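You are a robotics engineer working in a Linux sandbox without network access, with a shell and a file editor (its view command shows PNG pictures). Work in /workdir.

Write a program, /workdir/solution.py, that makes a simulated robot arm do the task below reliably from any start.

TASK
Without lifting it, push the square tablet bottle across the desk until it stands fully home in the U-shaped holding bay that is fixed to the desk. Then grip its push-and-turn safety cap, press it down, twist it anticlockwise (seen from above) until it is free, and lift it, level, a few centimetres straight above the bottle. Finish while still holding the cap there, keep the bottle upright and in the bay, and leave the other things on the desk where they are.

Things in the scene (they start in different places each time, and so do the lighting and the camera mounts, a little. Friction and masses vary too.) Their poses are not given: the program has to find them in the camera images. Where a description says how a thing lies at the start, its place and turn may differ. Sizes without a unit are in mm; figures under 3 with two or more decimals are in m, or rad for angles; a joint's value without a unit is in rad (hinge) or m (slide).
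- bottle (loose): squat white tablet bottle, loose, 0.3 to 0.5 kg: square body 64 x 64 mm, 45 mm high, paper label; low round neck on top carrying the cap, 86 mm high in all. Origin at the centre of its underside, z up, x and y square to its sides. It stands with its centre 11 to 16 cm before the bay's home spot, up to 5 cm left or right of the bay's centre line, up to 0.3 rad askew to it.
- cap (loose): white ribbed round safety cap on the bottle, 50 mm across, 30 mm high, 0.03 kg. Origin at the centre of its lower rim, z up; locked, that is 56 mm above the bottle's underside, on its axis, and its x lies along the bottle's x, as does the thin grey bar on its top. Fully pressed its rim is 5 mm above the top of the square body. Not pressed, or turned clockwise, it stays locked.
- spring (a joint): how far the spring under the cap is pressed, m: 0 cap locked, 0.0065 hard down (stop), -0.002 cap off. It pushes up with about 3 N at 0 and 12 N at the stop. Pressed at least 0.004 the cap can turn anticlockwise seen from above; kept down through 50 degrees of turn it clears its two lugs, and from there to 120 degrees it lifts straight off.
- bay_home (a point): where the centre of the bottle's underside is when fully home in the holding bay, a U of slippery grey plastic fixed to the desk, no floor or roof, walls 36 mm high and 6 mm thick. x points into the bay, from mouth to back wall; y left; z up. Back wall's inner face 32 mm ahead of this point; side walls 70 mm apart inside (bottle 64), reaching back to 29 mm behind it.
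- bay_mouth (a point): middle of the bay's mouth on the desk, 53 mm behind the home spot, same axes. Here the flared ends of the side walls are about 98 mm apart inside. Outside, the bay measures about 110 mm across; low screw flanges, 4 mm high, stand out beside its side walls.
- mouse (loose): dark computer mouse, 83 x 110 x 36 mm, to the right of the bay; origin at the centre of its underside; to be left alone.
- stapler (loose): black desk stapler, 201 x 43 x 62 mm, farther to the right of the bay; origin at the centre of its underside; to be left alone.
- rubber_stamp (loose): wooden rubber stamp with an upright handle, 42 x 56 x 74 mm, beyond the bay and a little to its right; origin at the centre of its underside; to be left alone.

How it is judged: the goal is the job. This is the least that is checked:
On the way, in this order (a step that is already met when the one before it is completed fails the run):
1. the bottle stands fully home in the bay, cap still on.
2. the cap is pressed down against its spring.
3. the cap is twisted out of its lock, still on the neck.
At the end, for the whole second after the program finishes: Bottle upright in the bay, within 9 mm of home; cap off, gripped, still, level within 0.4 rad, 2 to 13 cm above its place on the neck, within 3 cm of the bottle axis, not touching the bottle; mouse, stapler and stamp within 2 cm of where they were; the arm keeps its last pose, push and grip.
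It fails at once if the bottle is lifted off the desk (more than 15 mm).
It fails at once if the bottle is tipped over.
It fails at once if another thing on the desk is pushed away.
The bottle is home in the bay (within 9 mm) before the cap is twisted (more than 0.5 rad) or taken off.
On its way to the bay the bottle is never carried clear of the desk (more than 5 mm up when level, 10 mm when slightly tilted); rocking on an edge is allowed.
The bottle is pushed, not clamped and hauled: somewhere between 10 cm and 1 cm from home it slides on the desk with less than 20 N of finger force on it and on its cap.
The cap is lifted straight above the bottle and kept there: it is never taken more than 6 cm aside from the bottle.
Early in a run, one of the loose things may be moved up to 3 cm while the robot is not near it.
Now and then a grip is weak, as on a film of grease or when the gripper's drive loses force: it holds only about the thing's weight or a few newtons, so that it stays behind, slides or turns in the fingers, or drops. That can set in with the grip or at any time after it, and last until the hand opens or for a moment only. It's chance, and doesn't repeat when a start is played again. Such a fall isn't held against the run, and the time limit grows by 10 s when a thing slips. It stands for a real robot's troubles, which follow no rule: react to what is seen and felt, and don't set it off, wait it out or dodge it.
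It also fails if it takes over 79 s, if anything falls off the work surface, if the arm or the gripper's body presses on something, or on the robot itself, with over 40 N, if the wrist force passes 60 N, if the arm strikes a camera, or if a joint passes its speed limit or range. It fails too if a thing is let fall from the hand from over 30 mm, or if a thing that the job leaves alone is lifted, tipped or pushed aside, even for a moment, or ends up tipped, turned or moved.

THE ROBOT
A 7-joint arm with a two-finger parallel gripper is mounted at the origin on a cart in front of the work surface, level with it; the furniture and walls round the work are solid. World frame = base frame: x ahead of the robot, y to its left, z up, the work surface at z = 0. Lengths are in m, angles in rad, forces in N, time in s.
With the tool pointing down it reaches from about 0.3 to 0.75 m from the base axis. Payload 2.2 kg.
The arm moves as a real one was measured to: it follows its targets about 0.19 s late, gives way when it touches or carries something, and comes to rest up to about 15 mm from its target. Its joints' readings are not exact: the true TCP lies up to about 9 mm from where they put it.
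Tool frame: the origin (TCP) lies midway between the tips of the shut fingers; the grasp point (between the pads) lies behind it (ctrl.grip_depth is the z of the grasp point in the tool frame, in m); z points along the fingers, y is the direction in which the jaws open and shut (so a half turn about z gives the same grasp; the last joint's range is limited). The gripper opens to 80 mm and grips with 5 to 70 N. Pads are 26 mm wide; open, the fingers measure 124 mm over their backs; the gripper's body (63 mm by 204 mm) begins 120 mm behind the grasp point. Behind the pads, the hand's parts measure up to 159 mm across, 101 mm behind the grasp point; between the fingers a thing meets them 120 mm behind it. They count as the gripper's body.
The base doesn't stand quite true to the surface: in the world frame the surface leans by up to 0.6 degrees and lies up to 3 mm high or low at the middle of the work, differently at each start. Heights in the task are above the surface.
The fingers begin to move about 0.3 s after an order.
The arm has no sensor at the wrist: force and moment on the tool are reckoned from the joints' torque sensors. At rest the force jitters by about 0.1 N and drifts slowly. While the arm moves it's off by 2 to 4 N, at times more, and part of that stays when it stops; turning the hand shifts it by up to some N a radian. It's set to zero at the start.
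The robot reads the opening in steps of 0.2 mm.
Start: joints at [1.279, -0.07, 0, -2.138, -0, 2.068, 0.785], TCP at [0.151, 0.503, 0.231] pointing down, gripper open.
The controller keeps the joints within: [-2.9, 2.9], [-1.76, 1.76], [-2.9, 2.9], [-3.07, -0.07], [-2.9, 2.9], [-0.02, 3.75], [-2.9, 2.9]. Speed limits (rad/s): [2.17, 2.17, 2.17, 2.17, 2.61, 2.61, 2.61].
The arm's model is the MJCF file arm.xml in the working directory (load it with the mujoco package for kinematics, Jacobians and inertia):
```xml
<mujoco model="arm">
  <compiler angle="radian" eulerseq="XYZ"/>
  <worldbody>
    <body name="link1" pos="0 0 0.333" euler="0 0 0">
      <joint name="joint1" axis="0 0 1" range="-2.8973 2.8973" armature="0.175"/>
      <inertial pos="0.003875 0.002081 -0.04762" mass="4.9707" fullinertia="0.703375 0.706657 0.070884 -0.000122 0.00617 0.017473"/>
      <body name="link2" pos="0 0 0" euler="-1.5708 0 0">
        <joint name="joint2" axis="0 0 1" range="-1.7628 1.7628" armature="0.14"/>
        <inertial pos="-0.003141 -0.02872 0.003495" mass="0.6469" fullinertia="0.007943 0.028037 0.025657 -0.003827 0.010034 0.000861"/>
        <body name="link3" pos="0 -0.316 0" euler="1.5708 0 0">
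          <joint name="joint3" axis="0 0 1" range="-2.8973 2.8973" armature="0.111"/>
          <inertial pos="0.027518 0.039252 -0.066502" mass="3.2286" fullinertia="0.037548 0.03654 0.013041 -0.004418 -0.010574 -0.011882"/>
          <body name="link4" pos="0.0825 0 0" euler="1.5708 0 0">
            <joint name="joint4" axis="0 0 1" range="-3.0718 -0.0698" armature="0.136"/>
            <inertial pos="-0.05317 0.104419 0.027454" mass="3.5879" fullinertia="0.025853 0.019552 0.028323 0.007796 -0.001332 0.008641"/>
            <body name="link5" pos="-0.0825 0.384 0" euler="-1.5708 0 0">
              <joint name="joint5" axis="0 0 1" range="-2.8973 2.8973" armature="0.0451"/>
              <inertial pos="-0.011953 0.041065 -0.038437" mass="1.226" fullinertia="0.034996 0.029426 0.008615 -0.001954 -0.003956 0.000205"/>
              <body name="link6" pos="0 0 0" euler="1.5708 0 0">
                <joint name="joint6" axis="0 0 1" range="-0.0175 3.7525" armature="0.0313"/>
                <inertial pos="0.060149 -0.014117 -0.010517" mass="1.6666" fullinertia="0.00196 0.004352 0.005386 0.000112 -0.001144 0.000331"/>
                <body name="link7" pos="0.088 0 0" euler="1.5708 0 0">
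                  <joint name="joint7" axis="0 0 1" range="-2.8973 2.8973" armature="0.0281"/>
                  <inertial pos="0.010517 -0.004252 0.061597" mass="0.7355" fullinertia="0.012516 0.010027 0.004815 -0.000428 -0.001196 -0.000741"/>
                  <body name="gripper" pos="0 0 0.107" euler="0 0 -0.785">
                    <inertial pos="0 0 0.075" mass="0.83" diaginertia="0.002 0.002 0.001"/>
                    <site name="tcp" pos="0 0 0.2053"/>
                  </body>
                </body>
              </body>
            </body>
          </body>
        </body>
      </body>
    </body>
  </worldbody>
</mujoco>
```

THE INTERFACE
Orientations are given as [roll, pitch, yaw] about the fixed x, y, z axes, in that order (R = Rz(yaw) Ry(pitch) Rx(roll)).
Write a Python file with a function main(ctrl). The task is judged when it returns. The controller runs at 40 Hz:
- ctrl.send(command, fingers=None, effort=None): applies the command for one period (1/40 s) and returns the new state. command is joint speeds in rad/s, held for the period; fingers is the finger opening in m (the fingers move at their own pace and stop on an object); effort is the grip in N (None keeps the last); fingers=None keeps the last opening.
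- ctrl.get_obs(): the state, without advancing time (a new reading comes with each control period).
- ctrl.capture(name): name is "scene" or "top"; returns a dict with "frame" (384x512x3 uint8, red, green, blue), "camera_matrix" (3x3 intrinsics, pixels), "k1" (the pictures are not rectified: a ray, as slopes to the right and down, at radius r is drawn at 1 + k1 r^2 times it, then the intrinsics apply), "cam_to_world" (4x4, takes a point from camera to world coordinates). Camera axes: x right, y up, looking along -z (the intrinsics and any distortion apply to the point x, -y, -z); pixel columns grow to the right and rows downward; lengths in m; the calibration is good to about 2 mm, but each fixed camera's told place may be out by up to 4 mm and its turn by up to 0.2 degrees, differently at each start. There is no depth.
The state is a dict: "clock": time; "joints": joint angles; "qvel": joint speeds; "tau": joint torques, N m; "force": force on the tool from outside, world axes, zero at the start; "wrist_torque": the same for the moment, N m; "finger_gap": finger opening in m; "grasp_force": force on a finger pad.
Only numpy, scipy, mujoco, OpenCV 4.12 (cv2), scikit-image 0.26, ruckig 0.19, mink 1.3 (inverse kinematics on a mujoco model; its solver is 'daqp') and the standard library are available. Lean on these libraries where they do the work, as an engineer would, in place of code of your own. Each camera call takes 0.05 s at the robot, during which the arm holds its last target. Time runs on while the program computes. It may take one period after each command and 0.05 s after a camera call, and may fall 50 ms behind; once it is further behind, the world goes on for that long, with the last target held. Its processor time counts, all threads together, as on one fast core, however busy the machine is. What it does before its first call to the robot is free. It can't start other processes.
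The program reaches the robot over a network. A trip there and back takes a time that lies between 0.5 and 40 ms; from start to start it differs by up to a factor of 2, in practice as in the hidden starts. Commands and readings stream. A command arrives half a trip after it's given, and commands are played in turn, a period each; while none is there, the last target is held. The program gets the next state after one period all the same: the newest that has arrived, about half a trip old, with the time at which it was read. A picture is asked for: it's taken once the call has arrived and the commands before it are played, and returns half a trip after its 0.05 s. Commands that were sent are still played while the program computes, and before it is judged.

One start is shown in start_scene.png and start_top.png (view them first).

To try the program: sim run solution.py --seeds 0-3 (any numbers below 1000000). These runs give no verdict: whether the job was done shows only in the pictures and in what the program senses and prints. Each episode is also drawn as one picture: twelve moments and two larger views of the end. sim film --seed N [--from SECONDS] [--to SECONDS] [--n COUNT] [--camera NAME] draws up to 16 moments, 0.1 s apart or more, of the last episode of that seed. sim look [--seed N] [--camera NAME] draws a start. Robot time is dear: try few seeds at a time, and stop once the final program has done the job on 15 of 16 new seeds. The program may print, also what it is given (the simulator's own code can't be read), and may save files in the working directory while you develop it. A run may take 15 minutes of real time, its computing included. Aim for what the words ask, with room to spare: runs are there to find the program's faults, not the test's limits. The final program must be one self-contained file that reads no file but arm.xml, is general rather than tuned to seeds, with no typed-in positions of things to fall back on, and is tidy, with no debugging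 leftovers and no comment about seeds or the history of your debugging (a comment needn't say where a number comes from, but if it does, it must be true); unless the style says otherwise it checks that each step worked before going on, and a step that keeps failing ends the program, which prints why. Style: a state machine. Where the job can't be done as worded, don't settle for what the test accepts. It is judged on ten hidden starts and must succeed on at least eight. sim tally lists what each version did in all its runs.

View /workdir/start_scene.png

View /workdir/start_top.png

```bash
cd /workdir; ls -la; sim --help; nproc; python -V
```

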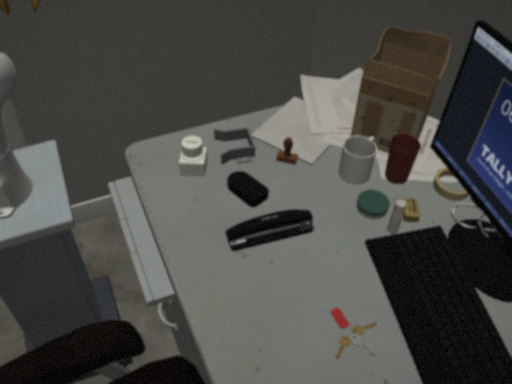

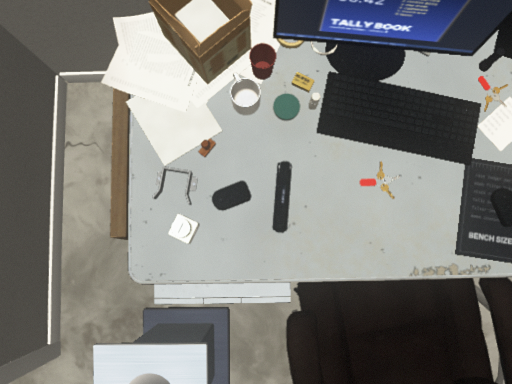

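```text
total 600
drwxr-xr-x  3 agent agent   4096 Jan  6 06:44 .
drwxr-xr-x 23 root  root    4096 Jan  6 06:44 ..
-rw-r--r--  1 agent agent   2537 Jan  1  1970 arm.xml
drwxr-xr-x  2 agent agent   4096 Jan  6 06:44 pics
-rw-r--r--  1 agent agent 307743 Jan  1  1970 start_scene.png
-rw-r--r--  1 agent agent 283876 Jan  1  1970 start_top.png
usage: sim [-h] {run,look,film,tally} ...

positional arguments:
  {run,look,film,tally}

options:
  -h, --help            show this help message and exit
4
Python 3.13.15
```

```bash
cd /workdir; sim run --help; sim look --help; sim film --help; ls pics; mkdir -p dev data
cat > dev/grab.py <<'E'
import numpy as np, pickle, time, os
def main(ctrl):
    o=ctrl.get_obs()
    d={'obs':o,'gd':ctrl.grip_depth}
    for n in ('scene','top'):
        d[n]=[ctrl.capture(n) for i in range(4)]
    k=len(os.listdir('data'))
    name='data/g_%s.pkl'%abs(hash(d['top'][0]['cam_to_world'].tobytes()))
    pickle.dump(d,open(name,'wb'))
    print(name,o,ctrl.grip_depth,[a for a in dir(ctrl) if a[0]!='_'])
    for n in ('scene','top'):
        c=d[n][0]; print(n,c['camera_matrix'],c['k1'],c['cam_to_world'])
E
time sim run dev/grab.py --seeds 0-7
```

```text
usage: sim run [-h] [--seeds SEEDS] [--film] program

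positional arguments:
  program

options:
  -h, --help     show this help message and exit
  --seeds SEEDS
  --film
usage: sim look [-h] [--seed SEED] [--camera CAMERA]

options:
  -h, --help       show this help message and exit
  --seed SEED
  --camera CAMERA
usage: sim film [-h] [--seed SEED] [--from START] [--to STOP] [--n N]
                [--camera CAMERA]

options:
  -h, --help       show this help message and exit
  --seed SEED
  --from START
  --to STOP
  --n N
  --camera CAMERA
seed 0: ran (1.92 s)
  peaks (forces smoothed over 0.04 s; joint_speed as a share of its limit): {'wrist_N': 0.05, 'joint_speed': 0.0}
  printed:
    data/g_3485966718456958884.pkl {'clock': 0.0, 'joints': array([ 1.27899893e+00, -7.10426180e-02, -3.49950303e-04, -2.13724274e+00,
           -5.07059610e-08,  2.06800362e+00,  7.85002330e-01]), 'qvel': array([-9.51777201e-04, -5.09916042e-05, -1.09443014e-03, -5.46942608e-04,
            7.40840236e-05,  1.70321928e-03,  2.49258148e-04]), 'tau': array([-1.08495940e-02, -2.75379985e+01, -6.48525489e-02,  2.24007449e+01,
            5.67726733e-01,  2.29751107e+00, -4.79301639e-03]), 'force': array([0., 0., 0.]), 'wrist_torque': array([-0.00159974, -0.00103477, -0.00240626]), 'grasp_force': 0.0, 'finger_gap': 0.080504} -0.0189 ['Unreachable', 'capture', 'get_obs', 'grip_depth', 'send']
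    scene [[502.25087137   0.         249.85034759]
     [  0.         502.25087137 188.62180249]
     [  0.           0.           1.        ]] -0.15085290622017156 [[ 0.89447126  0.33668178 -0.29422194  0.20944766]
     [-0.44642465  0.63564625 -0.6298086  -1.01191918]
     [-0.025024    0.69469362  0.71887035  0.87708612]
     [ 0.          0.          0.          1.        ]]
    top [[491.52776011   0.         254.19986541]
     [  0.         491.52776011 190.88560143]
     [  0.           0.           1.        ]] -0.07533743862957674 [[ 0.00408832  0.99504686 -0.09932284  0.43201395]
     [-0.99998514  0.00370977 -0.00399571 -0.28958965]
     [-0.00360745  0.0993377   0.99504724  1.38804565]
     [ 0.          0.          0.          1.        ]]
seed 1: ran (1.86 s)
  peaks (forces smoothed over 0.04 s; joint_speed as a share of its limit): {'wrist_N': 0.03, 'joint_speed': 0.0}
  printed:
    data/g_7384366551223513373.pkl {'clock': 0.0, 'joints': array([ 1.27900020e+00, -7.10346004e-02, -3.11758835e-04, -2.13724398e+00,
            3.63179748e-07,  2.06801262e+00,  7.84999453e-01]), 'qvel': array([-8.09272878e-04, -9.67157754e-05,  1.04740298e-03,  6.53542337e-04,
            5.10204848e-04,  8.06808955e-04,  3.58744664e-04]), 'tau': array([-1.91112391e-01, -2.73135108e+01, -2.53961967e-01,  2.24649913e+01,
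            5.72045729e-01,  2.31885732e+00, -4.10807555e-03]), 'force': array([0., 0., 0.]), 'wrist_torque': array([ 0.00237452, -0.0054328 ,  0.00160735]), 'grasp_force': 0.0, 'finger_gap': 0.080504} -0.0189 ['Unreachable', 'capture', 'get_obs', 'grip_depth', 'send']
    scene [[502.25087137   0.         249.85034759]
     [  0.         502.25087137 188.62180249]
     [  0.           0.           1.        ]] -0.15085290622017156 [[ 0.89411358  0.32876787 -0.30409308  0.23192531]
     [-0.44774909  0.64255024 -0.62181182 -0.9887415 ]
     [-0.00903667  0.69212779  0.72171841  0.88581871]
     [ 0.          0.          0.          1.        ]]
    top [[491.52776011   0.         254.19986541]
     [  0.         491.52776011 190.88560143]
     [  0.           0.           1.        ]] -0.07533743862957674 [[-0.01928433  0.99759838 -0.06652509  0.44547323]
     [-0.99978823 -0.01876299  0.00845258 -0.29255231]
     [ 0.00718407  0.066674    0.99774895  1.3831789 ]
     [ 0.          0.          0.          1.        ]]
seed 2: ran (1.92 s)
  peaks (forces smoothed over 0.04 s; joint_speed as a share of its limit): {'wrist_N': 0.06, 'joint_speed': 0.0}
  printed:
    data/g_9045258879399323688.pkl {'clock': 0.0, 'joints': array([ 1.27900209e+00, -7.10427456e-02, -3.62589976e-04, -2.13724298e+00,
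           -1.15332008e-06,  2.06800712e+00,  7.85000490e-01]), 'qvel': array([ 5.76205072e-04,  3.24044862e-04,  4.93403030e-04, -2.48879743e-04,
            7.00215986e-04,  4.58142484e-04, -4.26466600e-05]), 'tau': array([ 3.31375653e-02, -2.75868938e+01, -2.47846999e-02,  2.23875229e+01,
            5.70026438e-01,  2.29366117e+00, -1.23395530e-02]), 'force': array([0., 0., 0.]), 'wrist_torque': array([ 0.00059802,  0.00311989, -0.00169921]), 'grasp_force': 0.0, 'finger_gap': 0.080504} -0.0189 ['Unreachable', 'capture', 'get_obs', 'grip_depth', 'send']
    scene [[502.25087137   0.         249.85034759]
     [  0.         502.25087137 188.62180249]
     [  0.           0.           1.        ]] -0.15085290622017156 [[ 0.89984071  0.31303401 -0.30380323  0.2037117 ]
     [-0.43621145  0.64971901 -0.62256307 -1.01508321]
     [ 0.00250332  0.69273004  0.72119264  0.88272207]
     [ 0.          0.          0.          1.        ]]
    top [[491.52776011   0.         254.19986541]
     [  0.         491.52776011 190.88560143]
     [  0.           0.           1.        ]] -0.07533743862957674 [[-0.02901184  0.99484904 -0.09712725  0.41606349]
     [-0.99950575 -0.03004927 -0.00923512 -0.30965082]
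     [-0.01210615  0.09681131  0.99522912  1.4081414 ]
     [ 0.          0.          0.          1.        ]]
seed 3: ran (1.92 s)
  peaks (forces smoothed over 0.04 s; joint_speed as a share of its limit): {'wrist_N': 0.04, 'joint_speed': 0.0}
  printed:
    data/g_325169865802575303.pkl {'clock': 0.0, 'joints': array([ 1.27900091e+00, -7.10425643e-02, -4.44856653e-04, -2.13724392e+00,
            2.14585774e-06,  2.06800614e+00,  7.85000780e-01]), 'qvel': array([ 4.46094442e-05,  3.46143195e-04, -2.24100656e-04, -4.65695026e-04,
           -7.15858048e-05, -7.17364056e-04,  5.82496904e-05]), 'tau': array([ 2.98726222e-01, -2.75426067e+01,  2.57073517e-01,  2.23915582e+01,
            5.76721869e-01,  2.30035340e+00, -5.64527734e-03]), 'force': array([0., 0., 0.]), 'wrist_torque': array([-0.00158035, -0.00219697, -0.00335955]), 'grasp_force': 0.0, 'finger_gap': 0.080504} -0.0189 ['Unreachable', 'capture', 'get_obs', 'grip_depth', 'send']
    scene [[502.25087137   0.         249.85034759]
     [  0.         502.25087137 188.62180249]
     [  0.           0.           1.        ]] -0.15085290622017156 [[ 0.9131092   0.2734894  -0.30238244  0.20535207]
     [-0.40684792  0.65954334 -0.63204221 -1.0002721 ]
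     [ 0.02657748  0.70014722  0.71350368  0.88520916]
     [ 0.          0.          0.          1.        ]]
    top [[491.52776011   0.         254.19986541]
     [  0.         491.52776011 190.88560143]
     [  0.           0.           1.        ]] -0.07533743862957674 [[-0.0125007   0.995646   -0.09237302  0.42010177]
     [-0.99989212 -0.01315941 -0.00652534 -0.30446635]
     [-0.00771251  0.09228149  0.99570309  1.40073018]
     [ 0.          0.          0.          1.        ]]
seed 4: ran (1.88 s)
  peaks (forces smoothed over 0.04 s; joint_speed as a share of its limit): {'wrist_N': 0.04, 'joint_speed': 0.0}
  printed:
    data/g_4799060300597874681.pkl {'clock': 0.0, 'joints': array([ 1.27900072e+00, -7.10344875e-02, -3.25220495e-04, -2.13724177e+00,
            6.55109352e-07,  2.06801171e+00,  7.84997701e-01]), 'qvel': array([-0.0002797 , -0.00068017, -0.0004538 , -0.00050472, -0.00011179,
            0.00015232,  0.00018939]), 'tau': array([-1.14484118e-01, -2.73131939e+01, -1.82510717e-01,  2.24617380e+01,
            5.66634444e-01,  2.32654216e+00, -1.33779432e-02]), 'force': array([0., 0., 0.]), 'wrist_torque': array([ 0.00624008, -0.00448189,  0.00670113]), 'grasp_force': 0.0, 'finger_gap': 0.080504} -0.0189 ['Unreachable', 'capture', 'get_obs', 'grip_depth', 'send']
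    scene [[502.25087137   0.         249.85034759]
     [  0.         502.25087137 188.62180249]
     [  0.           0.           1.        ]] -0.15085290622017156 [[ 0.89638228  0.33026502 -0.29567522  0.2256787 ]
     [-0.44327885  0.66537884 -0.60064537 -0.98404613]
     [-0.00163612  0.66947443  0.7428333   0.90862607]
     [ 0.          0.          0.          1.        ]]
    top [[491.52776011   0.         254.19986541]
     [  0.         491.52776011 190.88560143]
     [  0.           0.           1.        ]] -0.07533743862957674 [[-0.03098137  0.99481899 -0.09682632  0.44361168]
     [-0.99949828 -0.03019693  0.00955681 -0.29138446]
     [ 0.00658344  0.09707382  0.99525541  1.38341524]
     [ 0.          0.          0.          1.        ]]
seed 5: ran (1.87 s)
  peaks (forces smoothed over 0.04 s; joint_speed as a share of its limit): {'wrist_N': 0.04, 'joint_speed': 0.0}
  printed:
    data/g_5503829662031107190.pkl {'clock': 0.0, 'joints': array([ 1.27900081e+00, -7.10447112e-02, -3.45789256e-04, -2.13724491e+00,
            9.63342779e-07,  2.06800254e+00,  7.84997223e-01]), 'qvel': array([-0.00047075, -0.00083535,  0.00020625,  0.00030251,  0.00049585,
           -0.00108167, -0.00057801]), 'tau': array([-2.78084703e-02, -2.76208723e+01, -8.87059125e-02,  2.23707889e+01,
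            5.63574757e-01,  2.28981081e+00, -1.78568647e-03]), 'force': array([0., 0., 0.]), 'wrist_torque': array([-0.00052736,  0.00141157,  0.00226277]), 'grasp_force': 0.0, 'finger_gap': 0.080504} -0.0189 ['Unreachable', 'capture', 'get_obs', 'grip_depth', 'send']
    scene [[502.25087137   0.         249.85034759]
     [  0.         502.25087137 188.62180249]
     [  0.           0.           1.        ]] -0.15085290622017156 [[ 0.88395602  0.33880655 -0.32222953  0.21351323]
     [-0.46733813  0.61850355 -0.6317028  -0.98780453]
     [-0.01472494  0.70898764  0.70506716  0.87492849]
     [ 0.          0.          0.          1.        ]]
    top [[491.52776011   0.         254.19986541]
     [  0.         491.52776011 190.88560143]
     [  0.           0.           1.        ]] -0.07533743862957674 [[-0.01889938  0.99393875 -0.10829856  0.40852131]
     [-0.99979879 -0.01951604 -0.00463685 -0.30601067]
     [-0.0067223   0.10818913  0.9941076   1.40974733]
     [ 0.          0.          0.          1.        ]]
seed 6: ran (1.85 s)
  peaks (forces smoothed over 0.04 s; joint_speed as a share of its limit): {'wrist_N': 0.04, 'joint_speed': 0.0}
  printed:
    data/g_5728193467746633100.pkl {'clock': 0.0, 'joints': array([ 1.27899866e+00, -7.10381052e-02, -3.14041848e-04, -2.13724357e+00,
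           -1.72640480e-06,  2.06801295e+00,  7.84999501e-01]), 'qvel': array([ 6.15222763e-05, -6.22878941e-04, -3.64140960e-04,  5.76153983e-04,
            2.40221900e-04, -6.36455462e-04,  1.15784761e-04]), 'tau': array([-1.68235165e-01, -2.73809775e+01, -2.40610463e-01,  2.24408027e+01,
            5.59950729e-01,  2.31446385e+00, -8.81581239e-03]), 'force': array([0., 0., 0.]), 'wrist_torque': array([0.00274529, 0.00099904, 0.00127328]), 'grasp_force': 0.0, 'finger_gap': 0.080504} -0.0189 ['Unreachable', 'capture', 'get_obs', 'grip_depth', 'send']
    scene [[502.25087137   0.         249.85034759]
     [  0.         502.25087137 188.62180249]
     [  0.           0.           1.        ]] -0.15085290622017156 [[ 0.89218063  0.34137216 -0.29576812  0.23288391]
     [-0.45119833  0.64338459 -0.61844671 -0.98176728]
     [-0.02082784  0.68521626  0.72804182  0.90815292]
     [ 0.          0.          0.          1.        ]]
    top [[491.52776011   0.         254.19986541]
     [  0.         491.52776011 190.88560143]
     [  0.           0.           1.        ]] -0.07533743862957674 [[ 0.02395284  0.99604373 -0.08557537  0.42706802]
     [-0.99969923  0.02341382 -0.00729707 -0.31476978]
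     [-0.00526456  0.08572442  0.99630498  1.40969293]
     [ 0.          0.          0.          1.        ]]
seed 7: ran (1.83 s)
  peaks (forces smoothed over 0.04 s; joint_speed as a share of its limit): {'wrist_N': 0.03, 'joint_speed': 0.0}
  printed:
    data/g_3125702477778545989.pkl {'clock': 0.0, 'joints': array([ 1.27899915e+00, -7.10442554e-02, -3.86449090e-04, -2.13724590e+00,
            7.78074869e-07,  2.06800204e+00,  7.84999629e-01]), 'qvel': array([ 4.30199501e-06, -2.23354823e-04,  7.57626660e-04, -5.36649235e-04,
            3.40442692e-04,  3.05418555e-04, -4.52199522e-04]), 'tau': array([ 1.20547026e-01, -2.76432511e+01,  4.95998978e-02,  2.23810793e+01,
            5.67410298e-01,  2.28130967e+00, -4.98645723e-03]), 'force': array([0., 0., 0.]), 'wrist_torque': array([-0.0033511 ,  0.00224418,  0.00607963]), 'grasp_force': 0.0, 'finger_gap': 0.080504} -0.0189 ['Unreachable', 'capture', 'get_obs', 'grip_depth', 'send']
    scene [[502.25087137   0.         249.85034759]
     [  0.         502.25087137 188.62180249]
     [  0.           0.           1.        ]] -0.15085290622017156 [[ 0.87755671  0.34228308 -0.33576258  0.19253387]
     [-0.47936789  0.61167563 -0.62933247 -1.00916785]
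     [-0.01003207  0.71322873  0.70085957  0.87185815]
     [ 0.          0.          0.          1.        ]]
    top [[491.52776011   0.         254.19986541]
     [  0.         491.52776011 190.88560143]
     [  0.           0.           1.        ]] -0.07533743862957674 [[-0.01554676  0.99644988 -0.08274021  0.42879176]
     [-0.99968192 -0.01384689  0.02107914 -0.29321433]
     [ 0.01985861  0.0830416   0.9963482   1.37838974]
     [ 0.          0.          0.          1.        ]]
8 run

real	0m35.762s
user	0m0.051s
sys	0m0.017s
```

```bash
cd /workdir; ls pics; i=0; for k in 3485966718456958884 7384366551223513373 9045258879399323688 325169865802575303 4799060300597874681 5503829662031107190 5728193467746633100 3125702477778545989; do mv data/g_$k.pkl data/s$i.pkl; i=$((i+1)); done
cat > dev/v.py <<'E'
import numpy as np,pickle,cv2
def proj(c,P):
    T=c['cam_to_world'];p=(P-T[:3,3])@T[:3,:3]
    x=p[...,0]/-p[...,2];y=p[...,1]/p[...,2];s=1+c['k1']*(x*x+y*y);K=c['camera_matrix']
    return np.stack([K[0,0]*x*s+K[0,2],K[1,1]*y*s+K[1,2]],-1)
if __name__=='__main__':
  for n in ('top','scene'):
    ims=[]
    for s in range(8):
        d=pickle.load(open(f'data/s{s}.pkl','rb'));c=d[n][0]
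        u,v=proj(c,np.array([.52,-.07,0.02])).astype(int)
        im=c['frame'][v-60:v+60,u-60:u+60]
        ims.append(cv2.resize(im,None,fx=4,fy=4,interpolation=cv2.INTER_CUBIC))
        print(np.std(c['frame'].astype(float)-d[n][1]['frame'])/1.41)
    cv2.imwrite(f'pics/{n}.png',np.vstack([np.hstack(ims[:4]),np.hstack(ims[4:])])[...,::-1])
E
python dev/v.py
```

View /workdir/pics/top.png

View /workdir/pics/scene.png

```text
1.4444376884600567
1.4823769168279655
1.475584598967374
1.459960133085597
1.5148495249471308
1.51857126489804
1.4660779777769866
1.490734675312652
2.4246903018377606
2.5627299041462237
2.6212923473895686
2.5269702530607754
2.521345848234501
2.5191065138735005
2.473242273950987
2.4219888407278325
```

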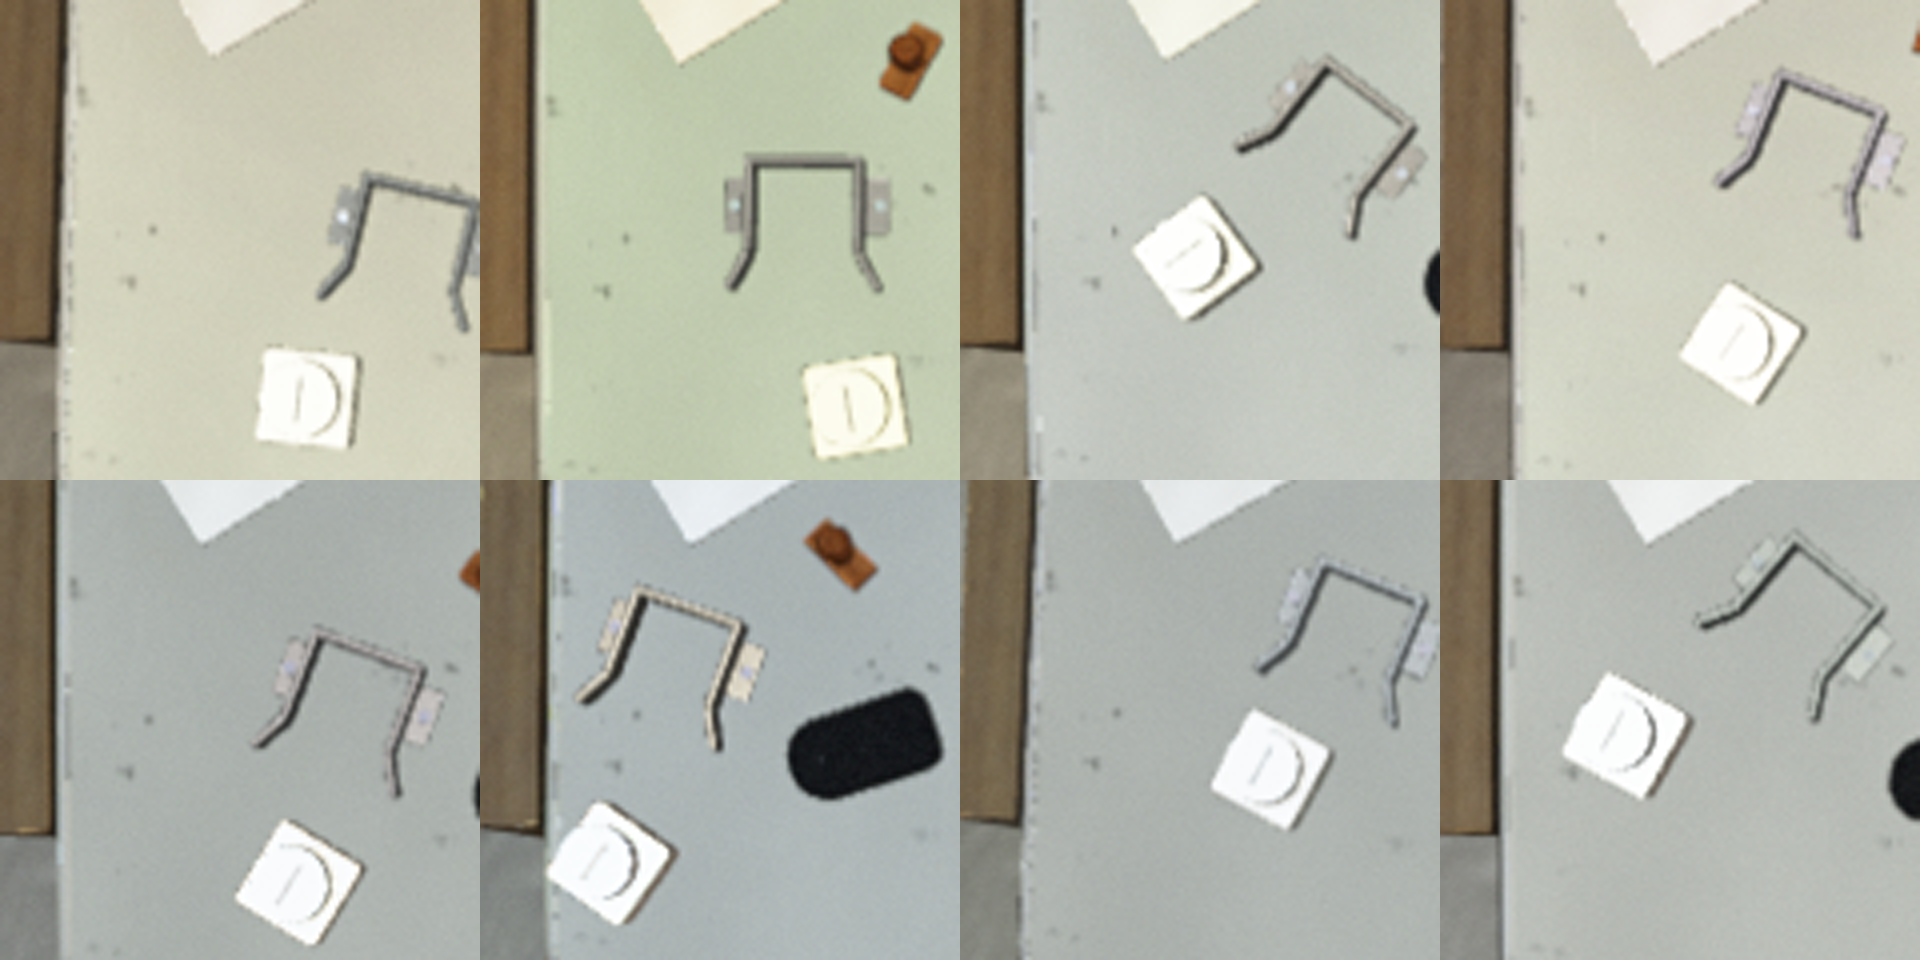

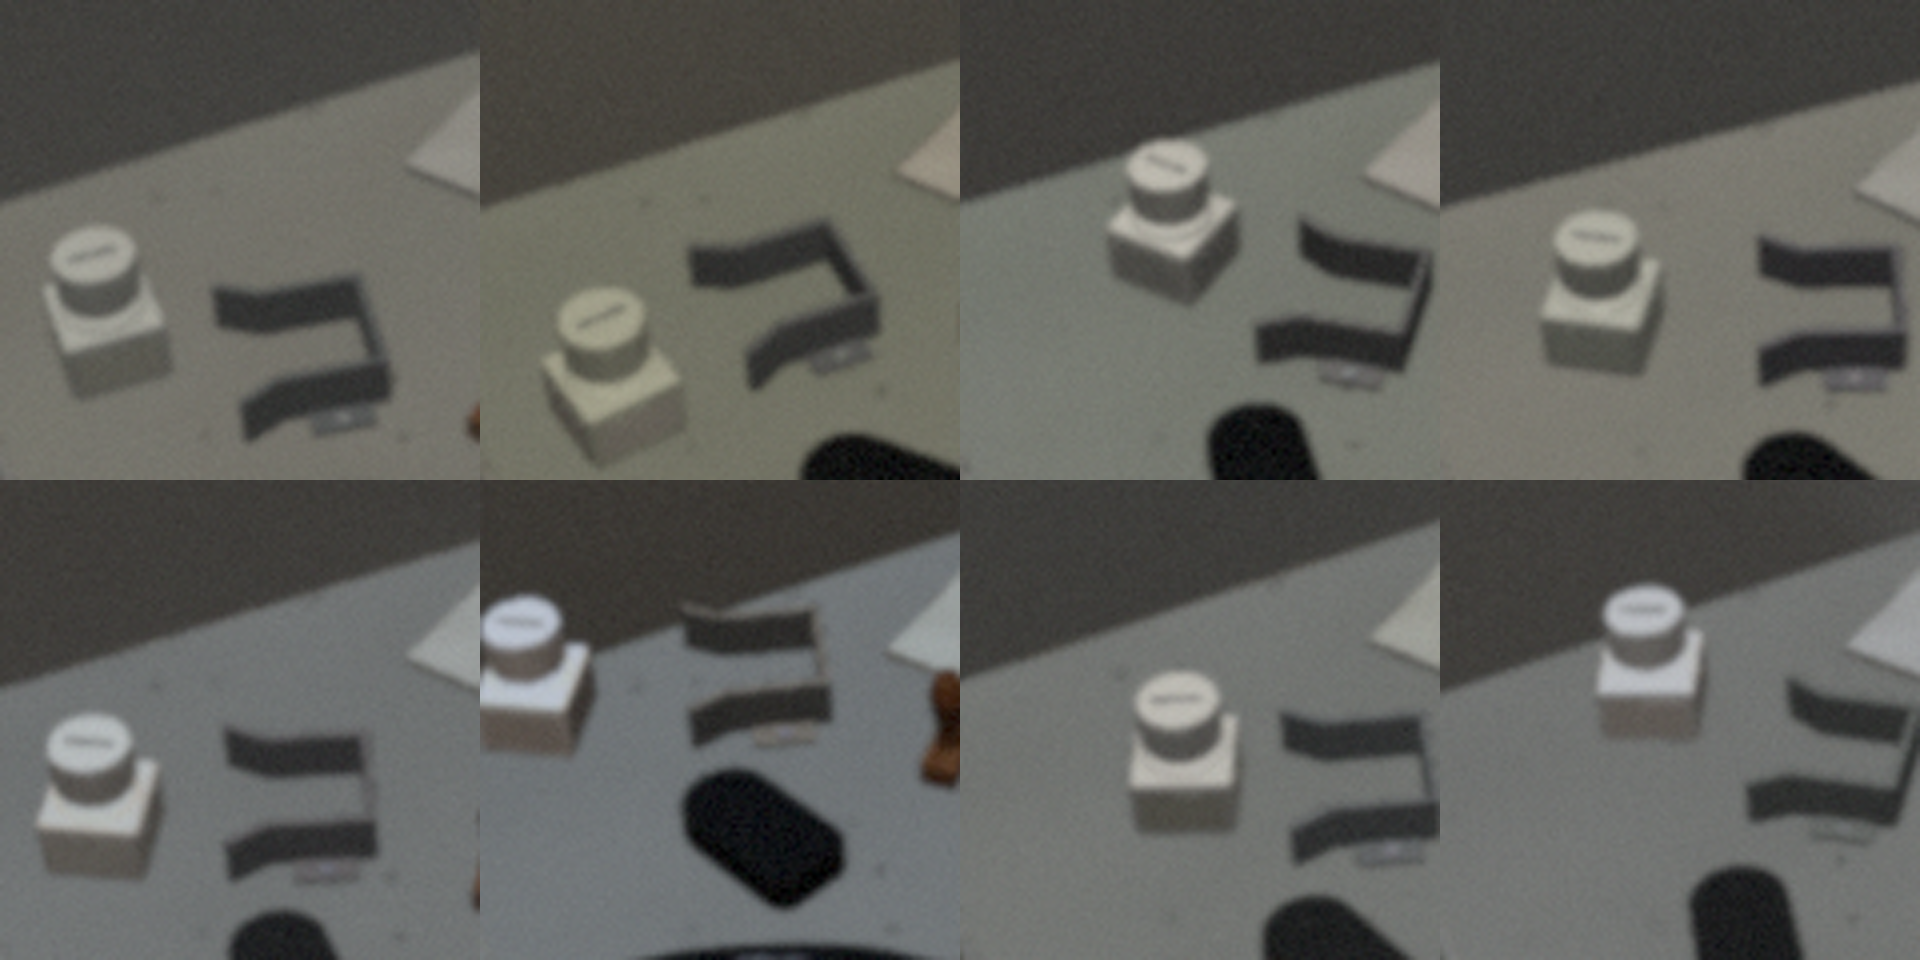

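```bash
cd /workdir; cat > dev/probe.py <<'E'
import numpy as np, pickle, mujoco, mink
from scipy.spatial.transform import Rotation as Ro
m=mujoco.MjModel.from_xml_path('arm.xml');d=mujoco.MjData(m)
def fk(q):
    d.qpos[:]=q;mujoco.mj_kinematics(m,d);mujoco.mj_comPos(m,d);return d.site_xpos[0].copy(),d.site_xmat[0].reshape(3,3).copy()
def ik(q,x):
    R=Ro.from_euler('xyz',[np.pi,0,x[3]]).as_matrix();q=q.copy()
    for i in range(4):
        p,r=fk(q);J=np.zeros((6,7));mujoco.mj_jacSite(m,d,J[:3],J[3:],0)
        e=np.r_[x[:3]-p,Ro.from_matrix(R@r.T).as_rotvec()]
        P=np.linalg.pinv(J);n=np.zeros(7);n[2]=-.1*q[2]
        q+=P@e+(np.eye(7)-P@J)@n
    return q
def main(ctrl):
    o=ctrl.get_obs();S={'q':o['joints'].copy(),'x':np.r_[fk(o['joints'])[0],1.279]};L=[];pics=[]
    def step(x,f=None):
        q=ik(S['q'],x);o=ctrl.send((q-S['q'])*40,f);S['q']=q;S['x']=x
        L.append(dict(o,x=x.copy(),qt=q,p=fk(o['joints'])[0]));return o
    def go(x,T,f=None,w=1.0):
        x0=S['x'];x=np.array(x,float);n=int(T*40)
        for i in range(1,n+1):
            s=i/n;step(x0+(x-x0)*(s**3*(10-15*s+6*s*s)),f)
        for i in range(int(w*40)):step(x,f)
        print(x,np.round((L[-1]['p']-x[:3])*1e3,1),np.round(L[-1]['force'],1),np.round(L[-1]['qt']-L[-1]['joints'],4))
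    def pic(): pics.append((ctrl.get_obs(),ctrl.capture('scene'),ctrl.capture('top')))
    pic()
    go([.42,-.05,.15,0],3,.03);pic()
    go([.42,-.05,.15,1.57],2);pic()
    go([.42,-.05,.15,0],2,.08);pic()
    go([.43,-.05,.15,0],1,.03);go([.44,-.05,.15,0],1);go([.43,-.05,.15,0],1);go([.43,-.04,.15,0],1);go([.43,-.03,.15,0],1)
    go([.40,-.04,.15,0],1)
    go([.40,-.04,.03,0],2);pic()
    x=S['x'].copy();f0=L[-1]['force'][2]
    for i in range(200):
        x=x-[0,0,.015/40,0];o=step(x)
        if o['force'][2]-f0>15:break
    go(x,.1);pic()
    go([.40,-.04,.03,0],2)
    go([.40,-.04,.03,1.57],2);pic()
    pickle.dump((L,pics),open('data/probe.pkl','wb'))
E
sim run dev/probe.py --seeds 2
python -c "import matplotlib; print(matplotlib.__version__)"
cat > dev/v2.py <<'E'
import sys;sys.path.insert(0,'dev')
from v import *
L,pics=pickle.load(open('data/probe.pkl','rb'))
ims=[]
for o,s,t in pics[1:]:
    u,v=proj(s,np.array([.43,-.05,0.12])).astype(int)
    ims.append(cv2.resize(s['frame'][v-80:v+80,u-80:u+80],None,fx=4,fy=4,interpolation=cv2.INTER_CUBIC))
cv2.imwrite('pics/a.png',np.clip(1.5*np.vstack([np.hstack(ims[:3]),np.hstack(ims[3:])])[...,::-1],0,255).astype('uint8'))
ims=[t['frame'] for o,s,t in pics[1:]]
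cv2.imwrite('pics/b.png',np.vstack([np.hstack(ims[:3]),np.hstack(ims[3:])])[...,::-1])
E
python dev/v2.py; ls pics
```

View /workdir/pics/a.png

View /workdir/pics/b.png

```text
seed 2: ran (37.69 s)
  peaks (forces smoothed over 0.04 s; joint_speed as a share of its limit): {'wrist_N': 18.52, 'joint_speed': 0.55}
  printed:
    [ 0.42 -0.05  0.15  0.  ] [-5.1 -1.3  0.6] [-1.3 -2.5  1.1] [-0.0178  0.0071  0.0142  0.0022  0.0248  0.0164 -0.0235]
    [ 0.42 -0.05  0.15  1.57] [-4.9 -0.9  0.8] [ 0.2 -0.9 -0.6] [-0.0178  0.0071  0.0141  0.0019  0.0222  0.0163 -0.0247]
    [ 0.42 -0.05  0.15  0.  ] [-5.  -1.5  0.8] [-3.3 -2.3  0.6] [ 0.0063  0.0071 -0.0067  0.0019  0.0102  0.0163  0.0103]
    [ 0.43 -0.05  0.15  0.  ] [-5.5 -2.6  0.9] [-3.1 -2.6  0.9] [ 0.0091  0.0086 -0.0067  0.0033  0.0102  0.0163  0.0119]
    [ 0.44 -0.05  0.15  0.  ] [-5.5 -3.4  0.9] [-2.7 -2.3 -0.2] [ 0.011   0.0086 -0.0067  0.0036  0.0102  0.0154  0.0131]
    [ 0.43 -0.05  0.15  0.  ] [ 3.  -3.2 -0.3] [-2.3 -1.6  0.4] [ 0.0084 -0.0213 -0.0067 -0.0243  0.0102  0.0163  0.0105]
    [ 0.43 -0.04  0.15  0.  ] [ 3.4 -4.3 -0.9] [-1.9 -3.2 -0.9] [ 0.0109 -0.0245 -0.0067 -0.0262  0.0102  0.0163  0.0129]
    [ 0.43 -0.03  0.15  0.  ] [ 3.7 -4.3 -1.3] [-2.  -2.8 -1.1] [ 0.011  -0.027  -0.0067 -0.0276  0.0102  0.0163  0.013 ]
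    [ 0.4  -0.04  0.15  0.  ] [ 4.4  1.  -1.3] [ 0.3 -2.6 -0.5] [-0.0097 -0.0288  0.0021 -0.0269  0.0102  0.0133 -0.017 ]
    [ 0.4  -0.04  0.03  0.  ] [-1.1  2.2  2. ] [-1.3 -3.2  1.9] [-0.0089  0.0023  0.0021 -0.01    0.0102  0.0262 -0.017 ]
    [ 0.4   -0.04  -0.018  0.   ] [-0.3  2.4 19.7] [-7.  -1.5 19.1] [-0.0088  0.0649  0.0021  0.0006  0.0102  0.0714 -0.017 ]
    [ 0.4  -0.04  0.03  0.  ] [ 5.7  1.7 -5.3] [-2.5 -1.1 -2.6] [-0.0088 -0.0246  0.0021 -0.006   0.0102 -0.0296 -0.017 ]
    [ 0.4  -0.04  0.03  1.57] [ 5.7  1.7 -5.3] [ 1.  -0.9 -2.6] [-0.0088 -0.0246  0.0021 -0.006   0.0102 -0.0296 -0.0231]
seed 2 drawn, picture: /workdir/pics/film_9_2.png
1 run
a.png
b.png
film_9_2.png
scene.png
top.png
Traceback (most recent call last):
  File "<string>", line 1, in <module>
    import matplotlib; print(matplotlib.__version__)
    ^^^^^^^^^^^^^^^^^
ModuleNotFoundError: No module named 'matplotlib'
```

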